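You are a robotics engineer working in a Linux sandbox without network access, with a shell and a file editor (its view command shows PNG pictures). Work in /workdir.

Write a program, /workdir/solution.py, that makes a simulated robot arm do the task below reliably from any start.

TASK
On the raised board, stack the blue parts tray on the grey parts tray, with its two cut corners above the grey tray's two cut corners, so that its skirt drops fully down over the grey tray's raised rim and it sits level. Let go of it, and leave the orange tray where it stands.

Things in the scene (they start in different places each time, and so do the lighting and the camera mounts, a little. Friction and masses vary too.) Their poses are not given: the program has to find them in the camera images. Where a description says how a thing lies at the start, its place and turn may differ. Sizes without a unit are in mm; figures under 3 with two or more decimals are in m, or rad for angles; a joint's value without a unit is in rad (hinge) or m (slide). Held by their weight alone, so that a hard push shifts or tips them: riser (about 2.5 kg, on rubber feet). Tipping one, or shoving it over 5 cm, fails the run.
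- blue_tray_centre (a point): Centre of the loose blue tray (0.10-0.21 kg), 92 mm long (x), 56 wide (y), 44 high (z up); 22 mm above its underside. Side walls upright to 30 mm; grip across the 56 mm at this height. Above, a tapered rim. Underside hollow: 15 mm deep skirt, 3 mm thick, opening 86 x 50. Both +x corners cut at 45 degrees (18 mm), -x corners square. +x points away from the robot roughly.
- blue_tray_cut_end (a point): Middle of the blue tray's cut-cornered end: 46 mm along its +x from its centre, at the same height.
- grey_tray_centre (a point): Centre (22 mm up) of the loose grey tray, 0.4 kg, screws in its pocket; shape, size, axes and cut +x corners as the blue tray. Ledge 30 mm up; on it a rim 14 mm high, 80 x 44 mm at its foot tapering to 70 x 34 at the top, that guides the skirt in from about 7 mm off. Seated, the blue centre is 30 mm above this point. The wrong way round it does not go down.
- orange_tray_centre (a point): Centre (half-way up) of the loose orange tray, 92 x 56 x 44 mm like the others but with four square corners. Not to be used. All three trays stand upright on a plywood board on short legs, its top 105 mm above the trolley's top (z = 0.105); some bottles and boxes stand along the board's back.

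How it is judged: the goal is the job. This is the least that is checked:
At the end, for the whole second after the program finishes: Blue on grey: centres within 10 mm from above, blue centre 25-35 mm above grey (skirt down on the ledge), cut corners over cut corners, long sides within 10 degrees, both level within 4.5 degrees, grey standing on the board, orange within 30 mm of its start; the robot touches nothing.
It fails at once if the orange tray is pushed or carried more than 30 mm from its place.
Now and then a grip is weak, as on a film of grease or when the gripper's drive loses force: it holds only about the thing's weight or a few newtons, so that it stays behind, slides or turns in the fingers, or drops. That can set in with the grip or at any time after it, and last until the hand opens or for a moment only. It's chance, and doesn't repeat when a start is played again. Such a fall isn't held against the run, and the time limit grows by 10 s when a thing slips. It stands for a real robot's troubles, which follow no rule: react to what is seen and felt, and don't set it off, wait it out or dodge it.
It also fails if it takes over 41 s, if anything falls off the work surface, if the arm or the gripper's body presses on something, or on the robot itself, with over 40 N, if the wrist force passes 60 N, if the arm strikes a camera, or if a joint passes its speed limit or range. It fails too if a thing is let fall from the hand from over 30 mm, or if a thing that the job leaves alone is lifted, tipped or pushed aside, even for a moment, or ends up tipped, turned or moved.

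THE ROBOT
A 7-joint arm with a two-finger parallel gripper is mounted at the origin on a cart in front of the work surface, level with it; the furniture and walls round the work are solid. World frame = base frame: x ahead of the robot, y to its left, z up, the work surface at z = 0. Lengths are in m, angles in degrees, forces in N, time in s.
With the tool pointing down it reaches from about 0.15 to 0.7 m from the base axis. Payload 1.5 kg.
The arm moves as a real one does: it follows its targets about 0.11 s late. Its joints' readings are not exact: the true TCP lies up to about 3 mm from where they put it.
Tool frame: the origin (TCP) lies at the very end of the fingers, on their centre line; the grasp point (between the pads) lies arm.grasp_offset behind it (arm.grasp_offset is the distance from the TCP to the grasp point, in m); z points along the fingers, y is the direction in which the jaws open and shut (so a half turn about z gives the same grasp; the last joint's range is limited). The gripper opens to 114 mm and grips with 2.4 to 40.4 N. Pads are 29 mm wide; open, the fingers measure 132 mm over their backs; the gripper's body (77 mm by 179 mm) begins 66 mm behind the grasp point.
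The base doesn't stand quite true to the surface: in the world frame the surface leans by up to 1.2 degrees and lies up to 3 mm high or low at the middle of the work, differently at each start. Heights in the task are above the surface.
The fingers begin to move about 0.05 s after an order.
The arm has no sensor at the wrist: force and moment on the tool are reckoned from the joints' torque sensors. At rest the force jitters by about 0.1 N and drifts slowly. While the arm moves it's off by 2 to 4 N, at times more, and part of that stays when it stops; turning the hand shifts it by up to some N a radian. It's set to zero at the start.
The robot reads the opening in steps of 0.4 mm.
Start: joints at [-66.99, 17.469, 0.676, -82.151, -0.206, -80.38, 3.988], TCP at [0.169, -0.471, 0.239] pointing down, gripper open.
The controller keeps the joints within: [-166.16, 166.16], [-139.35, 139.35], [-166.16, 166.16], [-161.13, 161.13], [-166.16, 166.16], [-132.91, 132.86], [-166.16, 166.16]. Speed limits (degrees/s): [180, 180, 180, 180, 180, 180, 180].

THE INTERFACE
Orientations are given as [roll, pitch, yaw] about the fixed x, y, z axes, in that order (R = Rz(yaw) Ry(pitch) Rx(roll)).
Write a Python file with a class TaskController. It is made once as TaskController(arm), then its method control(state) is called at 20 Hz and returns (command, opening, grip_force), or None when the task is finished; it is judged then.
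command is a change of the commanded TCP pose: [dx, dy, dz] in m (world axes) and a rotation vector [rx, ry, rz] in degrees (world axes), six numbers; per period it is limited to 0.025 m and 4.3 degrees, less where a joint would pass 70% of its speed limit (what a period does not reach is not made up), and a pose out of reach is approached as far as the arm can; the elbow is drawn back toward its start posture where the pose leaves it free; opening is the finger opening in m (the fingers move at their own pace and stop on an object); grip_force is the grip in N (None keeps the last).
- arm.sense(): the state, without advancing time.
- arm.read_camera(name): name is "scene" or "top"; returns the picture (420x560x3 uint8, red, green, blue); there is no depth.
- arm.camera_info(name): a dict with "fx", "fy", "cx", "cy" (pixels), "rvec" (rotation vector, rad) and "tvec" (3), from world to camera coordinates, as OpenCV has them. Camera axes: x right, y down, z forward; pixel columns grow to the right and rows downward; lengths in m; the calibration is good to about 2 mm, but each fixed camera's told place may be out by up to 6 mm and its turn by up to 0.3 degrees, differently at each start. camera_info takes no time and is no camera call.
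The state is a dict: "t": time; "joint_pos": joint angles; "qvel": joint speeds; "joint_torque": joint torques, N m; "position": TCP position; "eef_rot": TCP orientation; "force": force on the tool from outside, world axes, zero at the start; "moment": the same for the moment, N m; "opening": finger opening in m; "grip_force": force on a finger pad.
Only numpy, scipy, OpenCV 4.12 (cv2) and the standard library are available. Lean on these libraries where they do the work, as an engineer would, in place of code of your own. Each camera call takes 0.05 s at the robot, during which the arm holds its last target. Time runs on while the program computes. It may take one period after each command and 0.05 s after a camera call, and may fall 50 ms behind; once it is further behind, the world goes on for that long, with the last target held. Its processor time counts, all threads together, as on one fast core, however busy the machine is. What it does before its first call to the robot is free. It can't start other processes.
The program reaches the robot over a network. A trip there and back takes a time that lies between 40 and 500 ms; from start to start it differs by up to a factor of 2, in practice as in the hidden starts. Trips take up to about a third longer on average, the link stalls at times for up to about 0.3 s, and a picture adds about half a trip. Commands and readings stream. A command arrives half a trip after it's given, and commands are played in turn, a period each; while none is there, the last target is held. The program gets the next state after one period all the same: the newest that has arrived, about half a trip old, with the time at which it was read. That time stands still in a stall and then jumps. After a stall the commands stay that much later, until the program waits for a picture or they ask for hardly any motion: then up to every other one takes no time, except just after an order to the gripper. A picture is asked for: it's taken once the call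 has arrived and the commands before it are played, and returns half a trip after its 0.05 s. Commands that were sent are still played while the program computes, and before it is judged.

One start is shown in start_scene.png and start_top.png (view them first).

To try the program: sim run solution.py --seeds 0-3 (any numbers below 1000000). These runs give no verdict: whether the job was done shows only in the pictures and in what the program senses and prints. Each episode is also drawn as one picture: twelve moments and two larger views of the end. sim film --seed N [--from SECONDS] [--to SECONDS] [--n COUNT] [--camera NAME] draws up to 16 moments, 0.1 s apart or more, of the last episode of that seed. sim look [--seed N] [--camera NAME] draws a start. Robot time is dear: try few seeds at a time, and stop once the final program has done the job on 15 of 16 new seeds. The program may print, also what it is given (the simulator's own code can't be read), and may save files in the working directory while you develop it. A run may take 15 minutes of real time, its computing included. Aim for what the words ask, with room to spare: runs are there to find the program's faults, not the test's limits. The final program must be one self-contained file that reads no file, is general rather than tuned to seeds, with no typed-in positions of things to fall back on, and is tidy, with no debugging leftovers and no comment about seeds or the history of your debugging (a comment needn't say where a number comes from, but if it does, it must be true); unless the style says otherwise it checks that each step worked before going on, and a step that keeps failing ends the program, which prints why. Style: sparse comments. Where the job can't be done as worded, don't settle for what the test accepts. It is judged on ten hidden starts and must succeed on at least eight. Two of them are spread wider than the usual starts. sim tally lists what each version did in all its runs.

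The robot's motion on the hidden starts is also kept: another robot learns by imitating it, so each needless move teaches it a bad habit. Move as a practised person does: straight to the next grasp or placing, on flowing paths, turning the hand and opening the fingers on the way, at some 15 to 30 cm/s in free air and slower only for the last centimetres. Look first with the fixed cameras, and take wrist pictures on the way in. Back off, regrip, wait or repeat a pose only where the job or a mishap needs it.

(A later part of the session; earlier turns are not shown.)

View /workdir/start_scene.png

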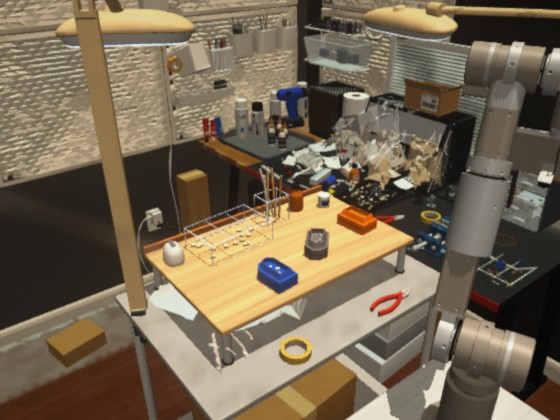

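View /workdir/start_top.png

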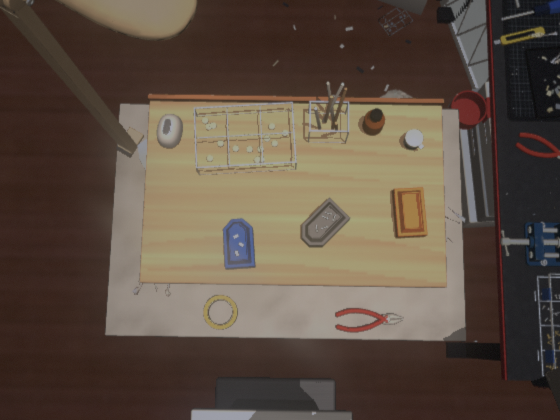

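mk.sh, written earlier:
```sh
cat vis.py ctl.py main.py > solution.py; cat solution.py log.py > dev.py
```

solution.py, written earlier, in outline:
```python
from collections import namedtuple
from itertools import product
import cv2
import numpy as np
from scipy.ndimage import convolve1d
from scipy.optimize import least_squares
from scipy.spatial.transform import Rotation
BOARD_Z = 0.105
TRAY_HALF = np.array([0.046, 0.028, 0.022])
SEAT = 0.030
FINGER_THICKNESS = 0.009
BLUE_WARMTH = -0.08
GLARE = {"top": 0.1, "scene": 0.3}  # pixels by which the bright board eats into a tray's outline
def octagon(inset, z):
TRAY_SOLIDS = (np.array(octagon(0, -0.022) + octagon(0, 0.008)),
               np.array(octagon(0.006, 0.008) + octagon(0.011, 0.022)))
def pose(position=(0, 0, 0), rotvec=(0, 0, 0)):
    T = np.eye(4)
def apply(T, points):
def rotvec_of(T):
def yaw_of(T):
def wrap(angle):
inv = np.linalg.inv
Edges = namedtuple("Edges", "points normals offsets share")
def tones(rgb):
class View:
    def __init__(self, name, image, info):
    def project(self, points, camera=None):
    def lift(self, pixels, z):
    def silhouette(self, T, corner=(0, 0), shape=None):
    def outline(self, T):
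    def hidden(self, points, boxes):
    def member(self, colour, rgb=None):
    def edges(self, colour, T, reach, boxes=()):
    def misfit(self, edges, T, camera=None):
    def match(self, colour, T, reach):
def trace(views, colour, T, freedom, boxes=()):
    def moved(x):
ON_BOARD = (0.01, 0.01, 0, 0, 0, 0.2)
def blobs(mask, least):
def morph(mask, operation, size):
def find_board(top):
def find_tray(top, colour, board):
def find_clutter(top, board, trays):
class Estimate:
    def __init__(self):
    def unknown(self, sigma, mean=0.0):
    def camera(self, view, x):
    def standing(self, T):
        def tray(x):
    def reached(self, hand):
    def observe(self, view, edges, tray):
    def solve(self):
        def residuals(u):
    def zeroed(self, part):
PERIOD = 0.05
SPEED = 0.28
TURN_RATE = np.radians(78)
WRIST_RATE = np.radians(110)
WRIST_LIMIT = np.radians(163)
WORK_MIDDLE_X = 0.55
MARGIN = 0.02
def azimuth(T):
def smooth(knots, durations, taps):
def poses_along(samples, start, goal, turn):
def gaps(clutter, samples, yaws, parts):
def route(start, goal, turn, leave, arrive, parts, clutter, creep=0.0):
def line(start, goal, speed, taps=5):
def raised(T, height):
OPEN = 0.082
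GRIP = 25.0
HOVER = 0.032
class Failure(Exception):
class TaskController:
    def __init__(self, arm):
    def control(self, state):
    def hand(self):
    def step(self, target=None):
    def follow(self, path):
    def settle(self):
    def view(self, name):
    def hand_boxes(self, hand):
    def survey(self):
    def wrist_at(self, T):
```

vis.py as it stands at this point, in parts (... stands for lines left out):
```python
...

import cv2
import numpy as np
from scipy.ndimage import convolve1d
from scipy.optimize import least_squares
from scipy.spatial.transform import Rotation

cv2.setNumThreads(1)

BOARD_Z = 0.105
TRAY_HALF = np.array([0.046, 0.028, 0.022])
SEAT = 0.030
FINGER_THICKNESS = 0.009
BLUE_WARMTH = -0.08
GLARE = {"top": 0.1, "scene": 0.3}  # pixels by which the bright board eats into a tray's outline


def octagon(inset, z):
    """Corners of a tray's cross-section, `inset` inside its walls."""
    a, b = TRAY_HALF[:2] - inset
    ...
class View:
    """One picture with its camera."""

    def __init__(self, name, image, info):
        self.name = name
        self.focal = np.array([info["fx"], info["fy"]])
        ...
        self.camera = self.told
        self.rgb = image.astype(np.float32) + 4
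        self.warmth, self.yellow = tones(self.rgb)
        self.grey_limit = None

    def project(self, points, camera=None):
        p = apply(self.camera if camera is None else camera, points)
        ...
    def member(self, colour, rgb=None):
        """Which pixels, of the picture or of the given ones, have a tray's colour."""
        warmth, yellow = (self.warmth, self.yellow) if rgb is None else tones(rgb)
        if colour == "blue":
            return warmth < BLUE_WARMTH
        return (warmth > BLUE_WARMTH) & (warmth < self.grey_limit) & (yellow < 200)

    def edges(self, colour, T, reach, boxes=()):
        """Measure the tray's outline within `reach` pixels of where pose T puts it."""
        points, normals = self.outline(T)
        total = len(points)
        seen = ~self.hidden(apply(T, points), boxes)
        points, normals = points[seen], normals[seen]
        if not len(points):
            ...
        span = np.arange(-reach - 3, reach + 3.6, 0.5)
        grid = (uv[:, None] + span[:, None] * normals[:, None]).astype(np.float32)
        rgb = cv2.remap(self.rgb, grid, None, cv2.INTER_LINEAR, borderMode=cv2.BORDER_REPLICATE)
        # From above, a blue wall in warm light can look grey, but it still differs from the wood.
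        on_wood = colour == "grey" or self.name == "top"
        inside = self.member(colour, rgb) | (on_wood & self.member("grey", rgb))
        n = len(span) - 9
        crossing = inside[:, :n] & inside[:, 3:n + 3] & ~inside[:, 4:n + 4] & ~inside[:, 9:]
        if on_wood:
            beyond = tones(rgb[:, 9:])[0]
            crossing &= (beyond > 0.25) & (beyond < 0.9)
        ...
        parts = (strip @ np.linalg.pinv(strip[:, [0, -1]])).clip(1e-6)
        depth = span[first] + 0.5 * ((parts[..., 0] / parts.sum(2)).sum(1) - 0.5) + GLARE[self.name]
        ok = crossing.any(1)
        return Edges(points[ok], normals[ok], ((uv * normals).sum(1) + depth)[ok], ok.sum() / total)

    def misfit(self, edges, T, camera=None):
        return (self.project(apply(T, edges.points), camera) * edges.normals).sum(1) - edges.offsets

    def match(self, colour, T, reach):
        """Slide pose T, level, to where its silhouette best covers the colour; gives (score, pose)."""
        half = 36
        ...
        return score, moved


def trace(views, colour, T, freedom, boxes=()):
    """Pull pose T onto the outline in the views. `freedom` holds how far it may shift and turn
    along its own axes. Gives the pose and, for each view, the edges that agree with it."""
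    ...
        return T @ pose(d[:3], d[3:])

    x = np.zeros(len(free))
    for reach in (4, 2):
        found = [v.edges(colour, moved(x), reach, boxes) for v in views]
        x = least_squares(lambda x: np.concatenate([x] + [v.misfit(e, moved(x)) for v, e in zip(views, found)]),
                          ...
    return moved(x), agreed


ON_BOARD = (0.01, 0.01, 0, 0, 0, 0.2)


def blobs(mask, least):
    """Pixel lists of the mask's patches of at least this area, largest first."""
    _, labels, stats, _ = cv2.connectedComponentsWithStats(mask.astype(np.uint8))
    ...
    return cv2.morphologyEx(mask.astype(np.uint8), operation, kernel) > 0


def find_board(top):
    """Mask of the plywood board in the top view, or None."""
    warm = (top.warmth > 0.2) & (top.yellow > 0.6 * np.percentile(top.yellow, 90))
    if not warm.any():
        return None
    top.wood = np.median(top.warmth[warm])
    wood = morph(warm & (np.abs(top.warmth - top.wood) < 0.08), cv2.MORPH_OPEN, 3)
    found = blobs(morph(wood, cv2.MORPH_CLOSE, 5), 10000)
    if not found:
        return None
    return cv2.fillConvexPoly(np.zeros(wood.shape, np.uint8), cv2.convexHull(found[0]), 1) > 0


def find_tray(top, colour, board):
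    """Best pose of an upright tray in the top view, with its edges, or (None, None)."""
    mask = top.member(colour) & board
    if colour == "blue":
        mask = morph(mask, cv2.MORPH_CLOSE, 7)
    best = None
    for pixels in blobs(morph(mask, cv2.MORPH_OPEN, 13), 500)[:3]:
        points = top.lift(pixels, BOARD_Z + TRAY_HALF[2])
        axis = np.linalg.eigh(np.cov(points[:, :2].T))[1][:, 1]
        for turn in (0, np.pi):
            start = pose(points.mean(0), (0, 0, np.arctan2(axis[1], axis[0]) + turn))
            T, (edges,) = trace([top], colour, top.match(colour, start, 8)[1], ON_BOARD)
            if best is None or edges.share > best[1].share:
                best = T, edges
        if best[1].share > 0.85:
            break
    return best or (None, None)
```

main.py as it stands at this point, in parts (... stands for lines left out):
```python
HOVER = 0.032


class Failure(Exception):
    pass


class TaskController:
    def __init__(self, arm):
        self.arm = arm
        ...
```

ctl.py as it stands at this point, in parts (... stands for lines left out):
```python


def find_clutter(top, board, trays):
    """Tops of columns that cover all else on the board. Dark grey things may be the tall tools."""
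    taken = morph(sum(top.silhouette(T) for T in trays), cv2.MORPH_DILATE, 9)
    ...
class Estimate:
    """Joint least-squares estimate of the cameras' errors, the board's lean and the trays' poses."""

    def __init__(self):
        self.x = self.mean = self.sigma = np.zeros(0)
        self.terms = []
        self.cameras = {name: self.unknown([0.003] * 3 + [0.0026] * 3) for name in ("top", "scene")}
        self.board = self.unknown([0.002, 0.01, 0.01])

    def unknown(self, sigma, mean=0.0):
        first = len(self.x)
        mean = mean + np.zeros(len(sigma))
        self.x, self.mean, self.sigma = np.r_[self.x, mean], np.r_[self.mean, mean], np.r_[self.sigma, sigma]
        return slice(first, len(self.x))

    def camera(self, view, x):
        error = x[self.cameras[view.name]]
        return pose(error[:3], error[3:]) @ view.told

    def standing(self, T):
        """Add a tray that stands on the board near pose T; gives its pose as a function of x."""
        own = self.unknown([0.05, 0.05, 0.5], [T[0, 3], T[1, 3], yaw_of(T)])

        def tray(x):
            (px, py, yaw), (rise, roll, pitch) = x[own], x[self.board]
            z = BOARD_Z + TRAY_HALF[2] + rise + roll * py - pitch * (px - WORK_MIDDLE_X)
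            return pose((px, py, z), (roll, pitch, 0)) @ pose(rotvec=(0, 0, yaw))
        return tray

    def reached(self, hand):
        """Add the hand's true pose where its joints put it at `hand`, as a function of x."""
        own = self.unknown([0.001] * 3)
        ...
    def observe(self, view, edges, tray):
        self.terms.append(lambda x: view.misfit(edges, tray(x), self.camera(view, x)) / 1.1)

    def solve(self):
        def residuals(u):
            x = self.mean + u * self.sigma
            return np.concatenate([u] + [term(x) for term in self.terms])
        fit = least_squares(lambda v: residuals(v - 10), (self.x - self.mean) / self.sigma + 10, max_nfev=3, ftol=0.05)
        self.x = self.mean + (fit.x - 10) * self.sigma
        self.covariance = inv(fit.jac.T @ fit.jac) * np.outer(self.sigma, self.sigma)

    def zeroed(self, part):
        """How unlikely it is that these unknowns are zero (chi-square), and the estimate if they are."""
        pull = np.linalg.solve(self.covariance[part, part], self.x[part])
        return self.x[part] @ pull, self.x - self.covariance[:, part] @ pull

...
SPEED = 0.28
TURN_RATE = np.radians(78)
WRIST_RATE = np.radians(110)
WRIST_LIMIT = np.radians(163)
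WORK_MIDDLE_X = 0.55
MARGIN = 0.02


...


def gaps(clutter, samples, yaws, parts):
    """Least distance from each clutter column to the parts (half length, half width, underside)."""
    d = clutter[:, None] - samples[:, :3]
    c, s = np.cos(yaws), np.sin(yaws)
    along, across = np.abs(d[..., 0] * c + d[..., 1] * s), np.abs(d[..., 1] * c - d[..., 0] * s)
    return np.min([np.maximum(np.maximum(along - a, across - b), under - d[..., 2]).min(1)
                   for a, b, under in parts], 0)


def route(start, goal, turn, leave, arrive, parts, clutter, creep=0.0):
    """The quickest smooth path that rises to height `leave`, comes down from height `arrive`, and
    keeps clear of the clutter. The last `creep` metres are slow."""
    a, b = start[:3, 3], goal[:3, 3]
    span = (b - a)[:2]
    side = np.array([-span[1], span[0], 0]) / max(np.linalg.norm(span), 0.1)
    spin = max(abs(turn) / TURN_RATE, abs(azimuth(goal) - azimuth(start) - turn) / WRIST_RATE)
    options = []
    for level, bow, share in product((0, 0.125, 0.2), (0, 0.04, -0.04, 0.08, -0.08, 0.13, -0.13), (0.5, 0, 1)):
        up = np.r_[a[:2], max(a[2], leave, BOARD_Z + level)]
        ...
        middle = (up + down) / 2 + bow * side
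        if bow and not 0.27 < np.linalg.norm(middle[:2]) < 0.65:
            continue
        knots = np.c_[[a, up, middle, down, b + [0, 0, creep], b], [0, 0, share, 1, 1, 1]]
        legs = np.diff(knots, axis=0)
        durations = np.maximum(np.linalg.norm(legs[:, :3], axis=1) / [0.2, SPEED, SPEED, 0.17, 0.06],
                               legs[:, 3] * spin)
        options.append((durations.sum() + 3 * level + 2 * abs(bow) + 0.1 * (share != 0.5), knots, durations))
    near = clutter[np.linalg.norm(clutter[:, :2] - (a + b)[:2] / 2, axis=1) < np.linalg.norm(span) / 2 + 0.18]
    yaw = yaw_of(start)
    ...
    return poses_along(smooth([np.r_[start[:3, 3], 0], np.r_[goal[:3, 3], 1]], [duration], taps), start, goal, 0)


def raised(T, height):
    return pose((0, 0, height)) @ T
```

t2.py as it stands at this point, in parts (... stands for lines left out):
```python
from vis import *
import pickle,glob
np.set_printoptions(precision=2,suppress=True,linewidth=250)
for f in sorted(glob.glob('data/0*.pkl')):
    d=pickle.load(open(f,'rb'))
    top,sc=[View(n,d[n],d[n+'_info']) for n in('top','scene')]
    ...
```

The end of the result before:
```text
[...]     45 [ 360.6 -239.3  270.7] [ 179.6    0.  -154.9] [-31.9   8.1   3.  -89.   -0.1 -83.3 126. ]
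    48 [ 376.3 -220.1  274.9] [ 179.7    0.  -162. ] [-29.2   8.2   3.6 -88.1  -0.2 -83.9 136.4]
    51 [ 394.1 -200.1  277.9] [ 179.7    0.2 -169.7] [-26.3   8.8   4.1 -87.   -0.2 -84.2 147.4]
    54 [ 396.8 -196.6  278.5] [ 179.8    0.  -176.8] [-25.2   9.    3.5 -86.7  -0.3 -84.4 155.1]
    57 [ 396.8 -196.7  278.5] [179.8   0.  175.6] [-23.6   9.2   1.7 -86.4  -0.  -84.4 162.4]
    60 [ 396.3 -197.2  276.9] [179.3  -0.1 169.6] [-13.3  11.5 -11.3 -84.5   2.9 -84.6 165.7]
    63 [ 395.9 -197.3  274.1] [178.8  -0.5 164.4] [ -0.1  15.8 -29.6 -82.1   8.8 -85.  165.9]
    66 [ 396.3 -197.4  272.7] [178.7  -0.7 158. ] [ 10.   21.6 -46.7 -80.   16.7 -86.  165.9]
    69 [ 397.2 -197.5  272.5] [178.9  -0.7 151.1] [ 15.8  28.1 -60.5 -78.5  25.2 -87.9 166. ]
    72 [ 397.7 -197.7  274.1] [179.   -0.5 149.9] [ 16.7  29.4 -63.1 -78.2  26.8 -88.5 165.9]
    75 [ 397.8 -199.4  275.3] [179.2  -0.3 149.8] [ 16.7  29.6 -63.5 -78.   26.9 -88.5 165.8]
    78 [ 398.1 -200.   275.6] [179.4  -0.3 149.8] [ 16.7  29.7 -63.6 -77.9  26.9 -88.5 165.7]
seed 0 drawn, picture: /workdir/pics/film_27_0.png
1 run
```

```bash
cd /workdir; python3 - <<'E'
s=open('vis.py').read()
s=s.replace('''        if colour == "blue":
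            return warmth < BLUE_WARMTH
        return (warmth > BLUE_WARMTH) & (warmth < self.grey_limit) & (yellow < 200)
''','''        if colour == "blue":
            return warmth < BLUE_WARMTH
        either = (warmth < self.grey_limit) & (yellow < 200)
        return either if colour == "either" else either & (warmth > BLUE_WARMTH)
''')
s=s.replace('''        # From above, a blue wall in warm light can look grey, but it still differs from the wood.
        on_wood = colour == "grey" or self.name == "top"
        inside = self.member(colour, rgb) | (on_wood & self.member("grey", rgb))
''','''        inside = self.member(colour, rgb)
''').replace("if on_wood:",'if colour != "blue":').replace("        total = len(points)\n","").replace("ok.sum() / total","ok.mean()")
s=s.replace('''            T, (edges,) = trace([top], colour, top''','''            # A blue wall in warm light can look grey, but it still differs from the wood.
            T, (edges,) = trace([top], "either", top''')
s=s.replace('''    """Best pose of an upright tray in the top view, with its edges, or (None, None)."""''','''    """Pose of an upright tray in the top view, with its edges."""''')
s=s.replace('''    return best or (None, None)
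''','''    if best is None or best[1].share < 0.55:
        raise Failure(f"the {colour} tray was not found")
    return best


def find_fallen(top, scene, board, boxes):
    """Pose of the blue tray, however it lies, with its edges in both views."""
    masks = [morph(view.member("blue"), cv2.MORPH_CLOSE, 5) for view in (top, scene)]
    found = blobs(masks[0] & morph(board, cv2.MORPH_DILATE, 15), 300)
    if not found:
        raise Failure("the blue tray is no longer on the board")
    tilts = [(0, 0), (25, 0), (-25, 0), (0, 25), (0, -25), (90, 0), (-90, 0), (180, 0)]
    guesses = []
    for turn, tilt in product((0, np.pi), tilts):
        scored = []
        for height in (0.022, 0.036, 0.05, 0.064):
            T = blob_pose(top, found[0], height) @ pose(rotvec=(0, 0, turn)) @ pose(rotvec=np.radians([*tilt, 0]))
            scored.append((top.overlap(masks[0], T) + scene.overlap(masks[1], T), T))
        guesses.append(max(scored, key=lambda guess: guess[0]))
    guesses.sort(key=lambda guess: -guess[0])
    fits = [trace([top, scene], "blue", T, (0.01, 0.01, 0.01, 0.2, 0.2, 0.2), boxes, (5, 3, 2))
            for _, T in guesses[:6]]
    T, edges = max(fits, key=lambda fit: sum(e.share for e in fit[1]))
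    if edges[0].share + edges[1].share < 0.9:
        raise Failure("the blue tray's pose could not be made out")
    return T, edges
''')
s=s.replace('''        points = top.lift(pixels, BOARD_Z + TRAY_HALF[2])
        axis = np.linalg.eigh(np.cov(points[:, :2].T))[1][:, 1]
''','').replace('''pose(points.mean(0), (0, 0, np.arctan2(axis[1], axis[0]) + turn))''','blob_pose(top, pixels, TRAY_HALF[2]) @ pose(rotvec=(0, 0, turn))')
s=s.replace('''def find_tray(''','''def blob_pose(top, pixels, height):
    """Level pose at a patch's middle, `height` above the board, with x along its length."""
    points = top.lift(pixels, BOARD_Z + height)
    axis = np.linalg.eigh(np.cov(points[:, :2].T))[1][:, 1]
    return pose(points.mean(0), (0, 0, np.arctan2(axis[1], axis[0])))


def find_tray(''')
s=s.replace("freedom, boxes=()):","freedom, boxes=(), reaches=(4, 2)):").replace("for reach in (4, 2):","for reach in reaches:")
s=s.replace('''    def match(self''','''    def overlap(self, mask, T):
        """Intersection over union of a mask and the tray's silhouette, near the tray."""
        middle = np.round(self.project(T[None, :3, 3])[0])
        patch = cv2.getRectSubPix(mask.astype(np.uint8), (73, 73), tuple(middle))
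        shape = self.silhouette(T, middle - 36, patch.shape)
        return (shape & patch).sum() / (shape | patch).sum()

    def match(self''')
a=s.index('def find_board');b=s.index('def blob_pose')
s=s[:a]+'''def find_board(top):
    """Mask of the plywood board in the top view, and the warmth of its wood."""
    warm = (top.warmth > 0.2) & (top.yellow > 0.6 * np.percentile(top.yellow, 90))
    wood = np.median(top.warmth[warm]) if warm.any() else np.inf
    mask = morph(warm & (np.abs(top.warmth - wood) < 0.08), cv2.MORPH_OPEN, 3)
    found = blobs(morph(mask, cv2.MORPH_CLOSE, 5), 10000)
    if not found:
        raise Failure("the board was not found")
    return cv2.fillConvexPoly(np.zeros(mask.shape, np.uint8), cv2.convexHull(found[0]), 1) > 0, wood


'''+s[b:]
s=s.replace('''def octagon(''','''class Failure(Exception):
    """The job cannot go on."""


def octagon(''').replace("FINGER_THICKNESS = 0.009\n","").replace("BOARD_Z = 0.105\n","BOARD_Z = 0.105\nWORK_MIDDLE_X = 0.55\n").replace("SEAT = 0.030\n","SEAT = 0.030\nRIM = 0.014\n")
s=s.replace("from scipy.ndimage","from scipy.linalg import block_diag\nfrom scipy.ndimage")
s=s.replace('''def wrap(''','''def tilt_of(T):
    return np.arccos(np.clip(T[2, 2], -1, 1))


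def wrap(''')
s=s.replace('''        self.grey_limit = None
''','''        self.grey_limit = grey_limit
''').replace("def __init__(self, name, image, info):","def __init__(self, name, image, info, grey_limit=None):")
open('vis.py','w').write(s)

s=open('ctl.py').read()
s=s.replace("WORK_MIDDLE_X = 0.55\n","").replace("find_clutter(top, board, trays)","find_clutter(top, board, wood, trays)").replace("top.wood","wood")
a=s.index('    def __init__(self):');b=s.index('    def camera(self')
s=s[:a]+'''    def __init__(self):
        self.x = self.mean = np.zeros(0)
        self.spread = self.covariance = np.zeros((0, 0))
        self.terms = []
        self.cameras = {name: self.unknown([0.003] * 3 + [0.0026] * 3) for name in ("top", "scene")}
        self.board = self.unknown([0.002, 0.01, 0.01])

    def unknown(self, sigma, mean=0.0):
        first = len(self.x)
        mean = mean + np.zeros(len(sigma))
        self.x, self.mean = np.r_[self.x, mean], np.r_[self.mean, mean]
        self.spread = block_diag(self.spread, np.diag(sigma))
        return slice(first, len(self.x))

    def forget_trays(self):
        """Keep only what has been learnt of the cameras and the board."""
        n = self.board.stop
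        self.x = self.mean = self.x[:n]
        self.spread = np.linalg.cholesky(self.covariance[:n, :n])
        self.terms = []

'''+s[b:]
s=s.replace('''    def standing(self, T):''','''    def standing(self, T, sigma=0.05):''').replace("[0.05, 0.05, 0.5]","[sigma, sigma, 10 * sigma]")
s=s.replace('''    def reached(''','''    def loose(self, T):
        """Add a tray that lies anyhow near pose T."""
        own = self.unknown([0.01] * 3 + [0.1] * 3)
        return lambda x: T @ pose(x[own][:3], x[own][3:])

    def reached(''')
a=s.index('    def solve(self');b=s.index('    def zeroed')
s=s[:a]+'''    def solve(self):
        def residuals(step):
            x = self.x + self.spread @ step
            return np.concatenate([prior + step] + [term(x) for term in self.terms])

        prior = np.linalg.solve(self.spread, self.x - self.mean)
        fit = least_squares(residuals, np.zeros(len(prior)), x_scale=20.0, max_nfev=3, ftol=0.05)
        self.x = self.x + self.spread @ fit.x
        self.covariance = self.spread @ inv(fit.jac.T @ fit.jac) @ self.spread.T

'''+s[b:]
s=s.replace("WRIST_LIMIT = np.radians(163)\n","WRIST_RANGE = np.radians([-166, 158])\nELBOW_RATE = np.radians(22)\n")
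s=s.replace('''the parts (half length, half width, underside)."""''','''the parts (middle x, half sizes x and y, underside)."""''')
s=s.replace('''    along, across = np.abs(d[..., 0] * c + d[..., 1] * s), np.abs(d[..., 1] * c - d[..., 0] * s)
    return np.min([np.maximum(np.maximum(along - a, across - b), under - d[..., 2]).min(1)
                   for a, b, under in parts], 0)''','''    along, across = d[..., 0] * c + d[..., 1] * s, np.abs(d[..., 1] * c - d[..., 0] * s)
    return np.min([np.maximum(np.maximum(np.abs(along - x) - a, across - b), under - d[..., 2]).min(1)
                   for x, a, b, under in parts], 0)''')
s=s.replace('''def route(start, goal, turn, leave, arrive, parts, clutter, creep=0.0):
    """The quickest smooth path that rises to height `leave`, comes down from height `arrive`, and
    keeps clear of the clutter. The last `creep` metres are slow."""
''','''def beyond_range(wrist):
    return abs(wrist - np.clip(wrist, *WRIST_RANGE))


def route(start, goal, wrists, leave, arrive, parts, clutter, creep=0.0):
    """The quickest smooth path that rises to height `leave`, comes down from height `arrive` and
    keeps clear of the clutter, while the last joint goes from wrists[0] to wrists[1].
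    The last `creep` metres are slow, and so is any turning that the elbow has to do for that joint."""
''')
s=s.replace('''    spin = max(abs(turn) / TURN_RATE, abs(azimuth(goal) - azimuth(start) - turn) / WRIST_RATE)
''','''    turn = azimuth(goal) - azimuth(start) - (wrists[1] - wrists[0])
    spin = max(abs(turn) / TURN_RATE, abs(wrists[1] - wrists[0]) / WRIST_RATE)
    excess = min(beyond_range(wrists[1]), abs(turn))
    free = 1 - excess / max(abs(turn), 1e-6)
''').replace("[0, 0, share, 1, 1, 1]]","[0, 0, share * free, free, 1, 1]]").replace("legs[:, 3] * spin)","legs[:, 3] * spin)\n        durations[3] = max(durations[3], excess / ELBOW_RATE)")
a=s.index('def line(');b=s.index('def raised')
s=s[:a]+'''def line(start, goal, speed):
    distance = np.linalg.norm((goal - start)[:3, 3])
    duration = max(distance / speed, np.linalg.norm(rotvec_of(inv(start) @ goal)) / TURN_RATE)
    return poses_along(smooth([np.r_[start[:3, 3], 0], np.r_[goal[:3, 3], 1]], [duration], 5), start, goal, 0)


def insertion(start, seat):
    """Line up above the rim, slide down it, and creep on a little past the expected seat."""
    heights = [RIM + 0.009, 0, -0.009]
    knots = np.array([np.r_[start[:3, 3], 0]] + [np.r_[raised(seat, h)[:3, 3], 1] for h in heights])
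    durations = np.linalg.norm(np.diff(knots[:, :3], axis=0), axis=1) / [0.05, 0.04, 0.016]
    durations[0] = max(durations[0], np.linalg.norm(rotvec_of(inv(start) @ seat)) / ELBOW_RATE)
    return poses_along(smooth(knots, durations, 3), start, seat, 0)


'''+s[b:]
open('ctl.py','w').write(s)
E
cat > main.py <<'E'


# ---------------------------------------------------------------- the job

START_TCP = (0.169, -0.471, 0.239)  # the arm's start pose, which is its controller's first target
OPEN = 0.082
GRIP = 25.0
HOVER = 0.032
CARRY_Z = BOARD_Z + 0.081
ATTEMPTS = 4


class TaskController:
    def __init__(self, arm):
        self.arm = arm
        self.state = self.target = None
        self.opening = OPEN
        self.estimate = Estimate()
        self.grey_limits = {}
        self.body_z = arm.grasp_offset + 0.066
        self.body = [(0, 0.039, 0.09, self.body_z), (-0.055, 0.025, 0.02, self.body_z)]
        self.steps = self.job()

    def control(self, state):
        self.state = state
        try:
            return next(self.steps, None)
        except Failure as failure:
            print("Stopped:", failure)
            return None

    def job(self):
        self.target = self.hand()
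        self.target[:3, 3] = START_TCP
        self.wrist_zero = np.radians(self.state["joint_pos"][6]) - azimuth(self.target) + yaw_of(self.target)
        self.survey()
        for _ in range(ATTEMPTS):
            if (yield from self.pick()) and (yield from self.carry()):
                yield from self.insert()
            yield from self.let_go()
            view = self.view("scene")
            if self.looks_stacked(view):
                return
            if not self.still_there(view):
                yield from self.stand_aside()
                if self.survey_again():
                    return
        raise Failure(f"the blue tray was not seated after {ATTEMPTS} attempts")

    # ---- moving

    def hand(self):
        return pose(self.state["position"], Rotation.from_euler("xyz", self.state["eef_rot"], degrees=True).as_rotvec())

    def wrist_for(self, hand):
        """The last joint's angle for a hand pose, with the elbow in its start posture."""
        return wrap(self.wrist_zero + azimuth(hand) - yaw_of(hand))

    def wrist_now(self):
        joint = np.radians(self.state["joint_pos"][6])
        return joint + wrap(self.wrist_for(self.target) - joint)

    def step(self, target=None):
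        target = self.target if target is None else target
        change = np.r_[(target - self.target)[:3, 3], np.degrees(rotvec_of(target @ inv(self.target)))]
        self.target = target
        return change, self.opening, GRIP

    def follow(self, path, stop=lambda: False):
        """Run a path. If `stop` turns true, brake along it and give False."""
        for k, target in enumerate(path):
            if stop():
                for target in line(self.target, path[min(k + 1, len(path) - 1)], 1.0):
                    yield self.step(target)
                return False
            yield self.step(target)
        return True

    def settle(self, tolerance):
        """Wait for the arm to arrive, and make up any motion that the controller left out."""
        goal = self.target
        for _ in range(2):
            for waited in range(14):
                hand = self.hand()
                if (np.linalg.norm((hand - goal)[:3, 3]) < tolerance + 0.0002 * waited
                        and np.linalg.norm(rotvec_of(inv(hand) @ goal)) < 0.015 + 0.001 * waited):
                    return
                yield self.step()
            self.target = self.hand()
            for target in line(self.target, goal, 0.04):
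                yield self.step(target)
        raise Failure("the arm cannot reach its goal")

    def travel(self, goal, leave, arrive, load, creep=0.0):
        wrists = self.wrist_now(), self.wrist_for(goal)
        return route(self.target, goal, wrists, leave, arrive, self.body + [load], self.clutter, creep)

    # ---- looking

    def view(self, name):
        view = View(name, self.arm.read_camera(name), self.arm.camera_info(name), self.grey_limits.get(name))
        view.camera = self.estimate.camera(view, self.estimate.x)
        self.state = self.arm.sense()
        return view

    def hand_boxes(self):
        y = self.state["opening"] / 2 + 0.007
        boxes = [((0, y, -0.04), (0.018, 0.01, 0.044)), ((0, -y, -0.04), (0.018, 0.01, 0.044)),
                 ((0, 0, -self.body_z - 0.1), (0.043, 0.094, 0.105)),
                 ((-0.055, 0, -self.body_z - 0.015), (0.03, 0.022, 0.025))]
        hand = self.hand()
        return [(hand @ pose(middle), np.array(half)) for middle, half in boxes]

    def spot(self, view, colour, T, freedom, boxes=(), reach=10):
        """Fit a tray near pose T in one view; gives its pose and edges, or (None, None)."""
        T, (edges,) = trace([view], colour, view.match(colour, T, reach)[1] if reach else T, freedom, boxes)
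        return (T, edges) if edges.share > 0.45 and len(edges.points) >= 15 else (None, None)

    def survey(self):
        """Find the board, both trays and the clutter, and reconcile the two cameras."""
        est = self.estimate
        top, scene = self.view("top"), self.view("scene")
        self.board, wood = find_board(top)
        top.grey_limit = wood - 0.09
        found = {colour: find_tray(top, colour, self.board) for colour in ("blue", "grey")}
        grey_patch = (scene.silhouette(found["grey"][0]) > 0) & ~scene.member("blue")
        scene.grey_limit = np.percentile(scene.warmth[grey_patch], 30) + 0.15
        self.grey_limits = {"top": top.grey_limit, "scene": scene.grey_limit}
        self.blue, self.grey = (est.standing(T) for T, _ in found.values())
        for tray, (colour, (T, edges)) in zip((self.blue, self.grey), found.items()):
            est.observe(top, edges, tray)
            _, edges = self.spot(scene, colour, T, SHIFT, reach=12)
            if edges:
                est.observe(scene, edges, tray)
        est.solve()
        top.camera = est.camera(top, est.x)
        self.clutter = find_clutter(top, self.board, wood, [self.blue(est.x), self.grey(est.x)])

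    def survey_again(self):
        """Find both trays anew after a mishap; tells whether they are stacked after all."""
        est = self.estimate
        views = self.view("top"), self.view("scene")
        boxes = self.hand_boxes()
        blue, outlines = find_fallen(*views, self.board, boxes)
        grey = self.grey(est.x)
        est.forget_trays()
        upright = tilt_of(blue) < 0.12 and blue[2, 3] < grey[2, 3] + 0.008
        self.blue = est.standing(blue) if upright else est.loose(blue)
        self.grey = est.standing(grey, 0.005)
        covered = np.linalg.norm((blue - grey)[:2, 3]) < 0.06
        for view, edges in zip(views, outlines):
            est.observe(view, edges, self.blue)
            _, edges = self.spot(view, "grey", grey, ON_BOARD, boxes + [(blue, TRAY_HALF)], 0 if covered else 10)
            if edges:
                est.observe(view, edges, self.grey)
        est.solve()
        if tilt_of(self.blue(est.x)) > np.radians(45):
            raise Failure("the blue tray has fallen on its side or top")
        return seated(self.blue(est.x), self.grey(est.x))

    def looks_stacked(self, view):
        grey = self.grey(self.estimate.x)
        boxes = self.hand_boxes()
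        blue, _ = self.spot(view, "blue", grey @ pose((0, 0, SEAT)), (0.01, 0.01, 0, 0.06, 0.06, 0.05), boxes)
        if blue is None:
            return False
        nudged, _ = self.spot(view, "grey", grey, SHIFT, boxes + [(blue, TRAY_HALF)], 0)
        return seated(blue, grey if nudged is None else nudged)

    def still_there(self, view):
        """Whether the blue tray stayed where it was gripped; if so, take its pose from this view."""
        est = self.estimate
        was = self.blue(est.x)
        T, edges = self.spot(view, "blue", was, ON_BOARD, self.hand_boxes())
        if T is None or edges.share < 0.8 or was[2, 3] > self.grey(est.x)[2, 3] + 0.012:
            return False
        self.blue = est.standing(T)
        est.observe(view, edges, self.blue)
        est.solve()
        return True

    def measure_hold(self, clearance=None):
        """Look at the tray in the hand, where it may have slid or turned; gives the hand pose that
        seats it. `clearance` is the tray's height above its seat, where touch has told it."""
        est = self.estimate
        view = self.view("scene")
        hand, boxes = self.hand(), self.hand_boxes()
        reached = est.reached(hand)
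        sag = self.sag()
        slip = est.unknown([0.005, 0.008, 0.3], [0, -sag, 0])
        shift, pitch = slice(slip.start, slip.stop - 1), slice(slip.stop - 1, slip.stop)
        held = self.held

        def tray(x):
            return reached(x) @ held(x) @ pose((x[slip][0], 0, x[slip][1]), (0, x[slip][2], 0))

        expected = tray(est.x)
        best = None
        for turned in (0, 0.25, -0.25, 0.5, -0.5, 0.8, -0.8):
            T, edges = self.spot(view, "blue", expected @ pose(rotvec=(0, turned, 0)), IN_HAND, boxes, 12)
            if edges and (best is None or edges.share > best[1].share + 0.05):
                best = T, edges
            if best and best[1].share > 0.8:
                break
        if best:
            est.x[pitch] = rotvec_of(inv(expected) @ best[0])[1]
            est.observe(view, best[1], tray)
        if clearance:
            grey = self.grey
            est.terms.append(lambda x: [((tray(x) - grey(x))[2, 3] - SEAT - clearance) / 0.002])
        est.solve()
        x = est.x
        if est.zeroed(pitch)[0] < 12 and not sag:
            x = est.zeroed(slip if est.zeroed(shift)[0] < 10 and not clearance else pitch)[1]
        return self.grey(x) @ pose((0, 0, SEAT)) @ inv(tray(x)) @ hand

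    # ---- the steps

    def holding(self):
        return self.state["opening"] > 0.025

    def sag(self):
        """How far the tray has slid down, if the fingers have run up onto its narrower rim."""
        width = self.state["opening"]
        return 0.0 if width > 0.05 else np.interp(width, [0.034, 0.044], [0.034, 0.02])

    def choose_grasp(self, blue, grey):
        """Of the two grasps, half a turn apart, the one with least turning within the last joint's range."""
        def effort(grasp):
            first, last = self.wrist_for(blue @ grasp), self.wrist_for(grey @ grasp)
            return (abs(first - self.wrist_now()) / 2 + abs(last - first)
                    + 25 * (beyond_range(first) + beyond_range(last)))

        depth = self.arm.grasp_offset + (0.001 if tilt_of(blue) < 0.1 else -0.004)
        return min((pose((-0.002, 0, -depth), axis) for axis in ((np.pi, 0, 0), (0, np.pi, 0))), key=effort)

    def pick(self):
        est = self.estimate
        blue = self.blue(est.x)
        grasp = self.choose_grasp(blue, self.grey(est.x))
        goal = blue @ grasp
        fingers = (0, 0.015, OPEN / 2 + 0.009, 0)
        if tilt_of(blue) < 0.1:
            path = self.travel(goal, 0, goal[2, 3] + 0.065, fingers, creep=0.01)
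        else:
            above = goal @ pose((0, 0, -0.05))
            path = np.vstack([self.travel(above, 0, above[2, 3] + 0.01, fingers), line(above, goal, 0.04)])
        yield from self.follow(path)
        yield from self.settle(0.005)

        for _ in range(3):
            self.opening = 0.0
            at_tray = 0
            for _ in range(25):
                yield self.step()
                at_tray += self.state["opening"] < 0.059
                if self.state["grip_force"] > 0.6 * GRIP or at_tray > 6:
                    break
            if self.state["grip_force"] > 0.6 * GRIP or not self.holding():
                break
            yield from self.open_to(0.068)
        view = self.view("scene")
        if abs(self.state["opening"] - 2 * TRAY_HALF[1]) > 0.005:
            return False

        # The jaws centre and square the tray, but leave its height, pitch and place along them.
        reached, before = est.reached(self.hand()), self.blue
        offset = est.unknown([0.006, 0.0004, 0.004, 0.005, 0.03, 0.007])
        self.held = held = lambda x: inv(grasp) @ pose(x[offset][:3], x[offset][3:])
        slack = np.array([0.0008, 0.0004, 0.005]) * (1 if tilt_of(blue) < 0.1 else 5)
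        est.terms.append(lambda x: (inv(before(x)) @ reached(x) @ held(x))[[0, 2, 0], [3, 3, 2]] / slack)
        _, edges = self.spot(view, "blue", self.hand() @ inv(grasp), SHIFT, self.hand_boxes(), 6)
        if edges:
            est.observe(view, edges, lambda x: reached(x) @ held(x))
        est.solve()
        return True

    def carry(self):
        """Bring the tray to just above the grey one; False if it is lost on the way."""
        x = self.estimate.x
        seat = self.grey(x) @ pose((0, 0, SEAT)) @ inv(self.held(x))
        leave = max(CARRY_Z, self.target[2, 3] + 0.03)
        while self.holding():
            sag = self.sag()
            path = self.travel(raised(seat, HOVER + sag), leave + sag, CARRY_Z + sag, (0, 0.048, 0.037, -0.01 - sag))
            if (yield from self.follow(path, lambda: self.sag() > sag + 0.008 or not self.holding())):
                yield from self.settle(0.003)
                break
            for _ in range(4):
                yield self.step()
        return self.holding()

    def lower(self, path, seat_z):
        """Go down until the tray is felt to rest. Above the seat it takes more, to ride down the rim."""
        resting = self.state["force"][2]
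        for target in [*path] + [path[-1]] * 5:
            push = self.state["force"][2] - resting
            if push > (4.5 if self.state["position"][2] < seat_z + 0.005 else 11) or not self.holding():
                return
            yield self.step(target)

    def insert(self):
        seat = self.measure_hold()
        for _ in range(3):
            yield from self.lower(insertion(self.target, seat), seat[2, 3])
            if self.state["position"][2] < seat[2, 3] + 0.008 or not self.holding():
                return
            if self.looks_stacked(self.view("scene")):
                return
            seat = self.measure_hold(clearance=RIM)
            yield from self.follow(line(self.target, raised(self.hand(), 0.01), 0.08))
        yield from self.lower(insertion(self.target, seat), seat[2, 3])

    def open_to(self, width):
        self.opening = width
        for _ in range(20):
            yield self.step()
            if self.state["opening"] > 0.061:
                return

    def let_go(self):
        """Open the hand and lift it clear of the trays."""
        yield from self.open_to(OPEN)
        clear = max(BOARD_Z + 0.1 - self.target[2, 3], 0)
        yield from self.follow(line(self.target, raised(self.target, clear), 0.18))
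        yield from self.settle(0.012)

    def stand_aside(self):
        """Move toward the start pose until both cameras see the trays."""
        x = self.estimate.x
        here, home = self.target[:3, 3], np.array(START_TCP)
        y = min(here[1], self.blue(x)[1, 3], self.grey(x)[1, 3]) - 0.2
        spot = pose(here + min((y - here[1]) / (home[1] - here[1]), 1) * (home - here))
        yaw = self.wrist_zero + azimuth(spot) - np.clip(self.wrist_now(), -2.5, 2.5)
        goal = spot @ pose(rotvec=(0, 0, yaw)) @ pose(rotvec=(np.pi, 0, 0))
        yield from self.follow(self.travel(goal, 0, 0, (0, 0.015, OPEN / 2 + 0.009, 0)))
        yield from self.settle(0.02)


def seated(blue, grey):
    off = inv(grey @ pose((0, 0, SEAT))) @ blue
    return (np.abs(off[:2, 3]).max() < 0.0065 and abs(off[2, 3]) < 0.005
            and tilt_of(off) < np.radians(5) and abs(yaw_of(off)) < np.radians(9))
E
python3 - <<'E'
s=open('/workdir/vis.py').read()
s=s.replace("ON_BOARD = (0.01, 0.01, 0, 0, 0, 0.2)\n","ON_BOARD = (0.01, 0.01, 0, 0, 0, 0.2)\nSHIFT = (0.01, 0.01, 0, 0, 0, 0.02)\nIN_HAND = (0.01, 0.01, 0, 0, 0.2, 0.01)\n")
open('/workdir/vis.py','w').write(s)
E
sh mk.sh
cat > t3.py <<'E'
from solution import *
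import pickle,glob,time
class A:
    grasp_offset=.0115
    def __init__(s,d):s.d=d
    def read_camera(s,n):return s.d[n]
    def camera_info(s,n):return s.d[n+'_info']
    def sense(s):return s.d['st']
ims=[]
np.set_printoptions(precision=1,suppress=True,linewidth=200)
for f in sorted(glob.glob('data/0*.pkl')):
    d=pickle.load(open(f,'rb'));c=TaskController(A(d));P=[]
    tr=c.travel
    def travel(*a,**k):
        p=tr(*a,**k);P.append(p);return p
    c.travel=travel
    t=time.process_time();c.control(d['st']);t=time.process_time()-t
    e=c.estimate;b,g=c.blue(e.x),c.grey(e.x);gr=c.choose_grasp(b,g)
    c.target=b@gr;c.state=dict(d['st']);c.state['joint_pos']=np.full(7,np.degrees(c.wrist_for(c.target)));c.state['opening']=.056;c.held=lambda x:inv(gr)
    t2=time.process_time();next(c.carry());t2=time.process_time()-t2
    print(f,'cpu %.2f %.2f'%(t,t2),len(e.terms),[(len(p)/20,round(p[:,2,3].max()-.105,3)) for p in P],np.degrees([c.wrist_for(b@gr),c.wrist_for(g@gr)]),e.x[12]*1e3,np.degrees(e.x[13:15]),np.sqrt(np.diag(e.covariance))[[12,15,16]]*1e3)
    v=View('top',d['top'],d['top_info']);im=d['top'].copy()
    for p,u in zip(c.clutter,v.project(c.clutter)): cv2.circle(im,tuple(u.round().astype(int)),1,(255,0,0) if p[2]>.22 else (0,255,0) if p[2]>.15 else (255,255,255),-1)
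    for p,col in zip(P,((0,255,255),(255,0,255))): cv2.polylines(im,[v.project(p[:,:3,3]*[1,1,0]+[0,0,.13]).round().astype(np.int32)],False,col,2)
    ims.append(im[70:330,100:500])
cv2.imwrite('a.png',np.vstack([np.hstack(ims[i:i+4]) for i in range(0,24,4)])[...,::-1])
E
OMP_NUM_THREADS=1 python3 t3.py
```

View /workdir/a.png

```text
data/000.pkl cpu 0.10 0.02 4 [(2.7, np.float64(0.134)), (2.35, np.float64(0.081))] [-32.2 -11.7] 0.38358122881504875 [-0.1  0.2] [1.8 3.4 3.2]
data/001.pkl cpu 0.09 0.02 4 [(3.45, np.float64(0.134)), (2.45, np.float64(0.081))] [  1.1 -88.3] 1.0482538218405226 [0.7 0. ] [1.8 3.5 3.1]
data/002.pkl cpu 0.09 0.02 4 [(3.15, np.float64(0.134)), (2.1, np.float64(0.081))] [66.7 98. ] -0.987625711214602 [0.5 0.2] [1.8 3.5 3.2]
data/003.pkl cpu 0.08 0.01 4 [(2.45, np.float64(0.134)), (1.8, np.float64(0.081))] [25.2 51.9] -0.703297765591838 [ 0.2 -0.1] [1.8 3.5 3.3]
data/004.pkl cpu 0.09 0.00 4 [(3.3, np.float64(0.134)), (1.7, np.float64(0.081))] [22.2 74. ] -0.16275228277109552 [-0.2  0.4] [1.8 3.5 3.3]
data/005.pkl cpu 0.09 0.01 4 [(3.8, np.float64(0.134)), (3.05, np.float64(0.081))] [-161.6  -12. ] -0.8103766344602833 [0.4 0.2] [1.8 3.5 3.4]
data/006.pkl cpu 0.09 0.00 4 [(3.1, np.float64(0.134)), (1.65, np.float64(0.081))] [ 16.8 -72.1] 0.8640211732098798 [0.3 0.3] [1.8 3.5 3.2]
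data/007.pkl cpu 0.09 0.00 4 [(3.3, np.float64(0.134)), (1.7, np.float64(0.081))] [ 6.6 -7.1] -0.8004961516922239 [ 1.1 -0.3] [1.8 3.5 3.2]
data/008.pkl cpu 0.09 0.01 4 [(2.4, np.float64(0.134)), (1.95, np.float64(0.081))] [-30.3  30. ] -0.1104517245233135 [-0.2  0.2] [1.8 3.5 3.6]
data/009.pkl cpu 0.08 0.02 4 [(3.1, np.float64(0.134)), (2.9, np.float64(0.125))] [ 9.2 94.4] -0.8545325492740876 [-0.3  0.1] [1.8 3.5 3.2]
data/010.pkl cpu 0.09 0.00 4 [(3.05, np.float64(0.134)), (1.65, np.float64(0.081))] [-23.  -83.4] 1.3150776820045287 [0.6 0.3] [1.8 3.5 3.3]
data/011.pkl cpu 0.08 0.00 4 [(2.55, np.float64(0.134)), (1.95, np.float64(0.081))] [ 20.5 -44.6] 0.00342433123451171 [-0.3 -0.1] [1.8 3.4 3.3]
data/012.pkl cpu 0.09 0.04 4 [(3.15, np.float64(0.134)), (3.15, np.float64(0.2))] [-48.3  49.6] 1.391651210418209 [0.1 0.6] [1.8 3.7 3.5]
data/013.pkl cpu 0.09 0.01 4 [(2.65, np.float64(0.134)), (3.1, np.float64(0.081))] [-65.8 121.6] 1.6273068821822931 [-0.8 -0.2] [1.8 3.7 3.6]
data/014.pkl cpu 0.08 0.03 4 [(3.25, np.float64(0.134)), (3.8, np.float64(0.2))] [  13.1 -145.3] 1.2695727941488917 [-0.   0.5] [1.8 3.7 3.3]
data/015.pkl cpu 0.08 0.00 4 [(3.35, np.float64(0.134)), (1.2, np.float64(0.081))] [50.1 18.1] 0.8275691617703866 [-0.2  0.2] [1.8 3.6 3.3]
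data/016.pkl cpu 0.10 0.03 4 [(3.0, np.float64(0.134)), (3.35, np.float64(0.125))] [129.2   0.6] -0.12568992388400982 [ 0.3 -0.3] [1.8 3.4 3.2]
data/017.pkl cpu 0.08 0.00 4 [(3.55, np.float64(0.134)), (2.15, np.float64(0.081))] [ 22.4 -46.8] -0.37955262239429793 [-0.1  0.2] [1.8 3.5 3. ]
data/018.pkl cpu 0.08 0.00 4 [(2.5, np.float64(0.134)), (1.35, np.float64(0.081))] [-50.1  -4.9] -0.37829746145130977 [-0.1  0. ] [1.8 3.5 3.5]
data/019.pkl cpu 0.10 0.00 4 [(3.25, np.float64(0.134)), (2.15, np.float64(0.081))] [ 22.2 -13.1] 0.13744573293023785 [-0.1  0.3] [1.8 3.5 3.1]
data/020.pkl cpu 0.09 0.00 4 [(2.85, np.float64(0.134)), (1.25, np.float64(0.081))] [-43.6 -58.9] 0.8526204852456276 [0.3 0.4] [1.8 3.6 3.4]
data/021.pkl cpu 0.10 0.00 4 [(2.2, np.float64(0.134)), (1.5, np.float64(0.081))] [-38.9  24.5] -0.637474324333416 [-0.8  0.1] [1.8 3.5 3.6]
data/022.pkl cpu 0.09 0.01 4 [(2.95, np.float64(0.134)), (2.9, np.float64(0.081))] [ -7.8 131.1] -1.2192461478180938 [-0.6 -0.2] [1.8 3.5 3.3]
data/023.pkl cpu 0.09 0.01 4 [(2.75, np.float64(0.134)), (3.1, np.float64(0.081))] [116.2 -41.8] 0.5502723432723533 [-0.2  0.2] [1.8 3.7 3.5]
```

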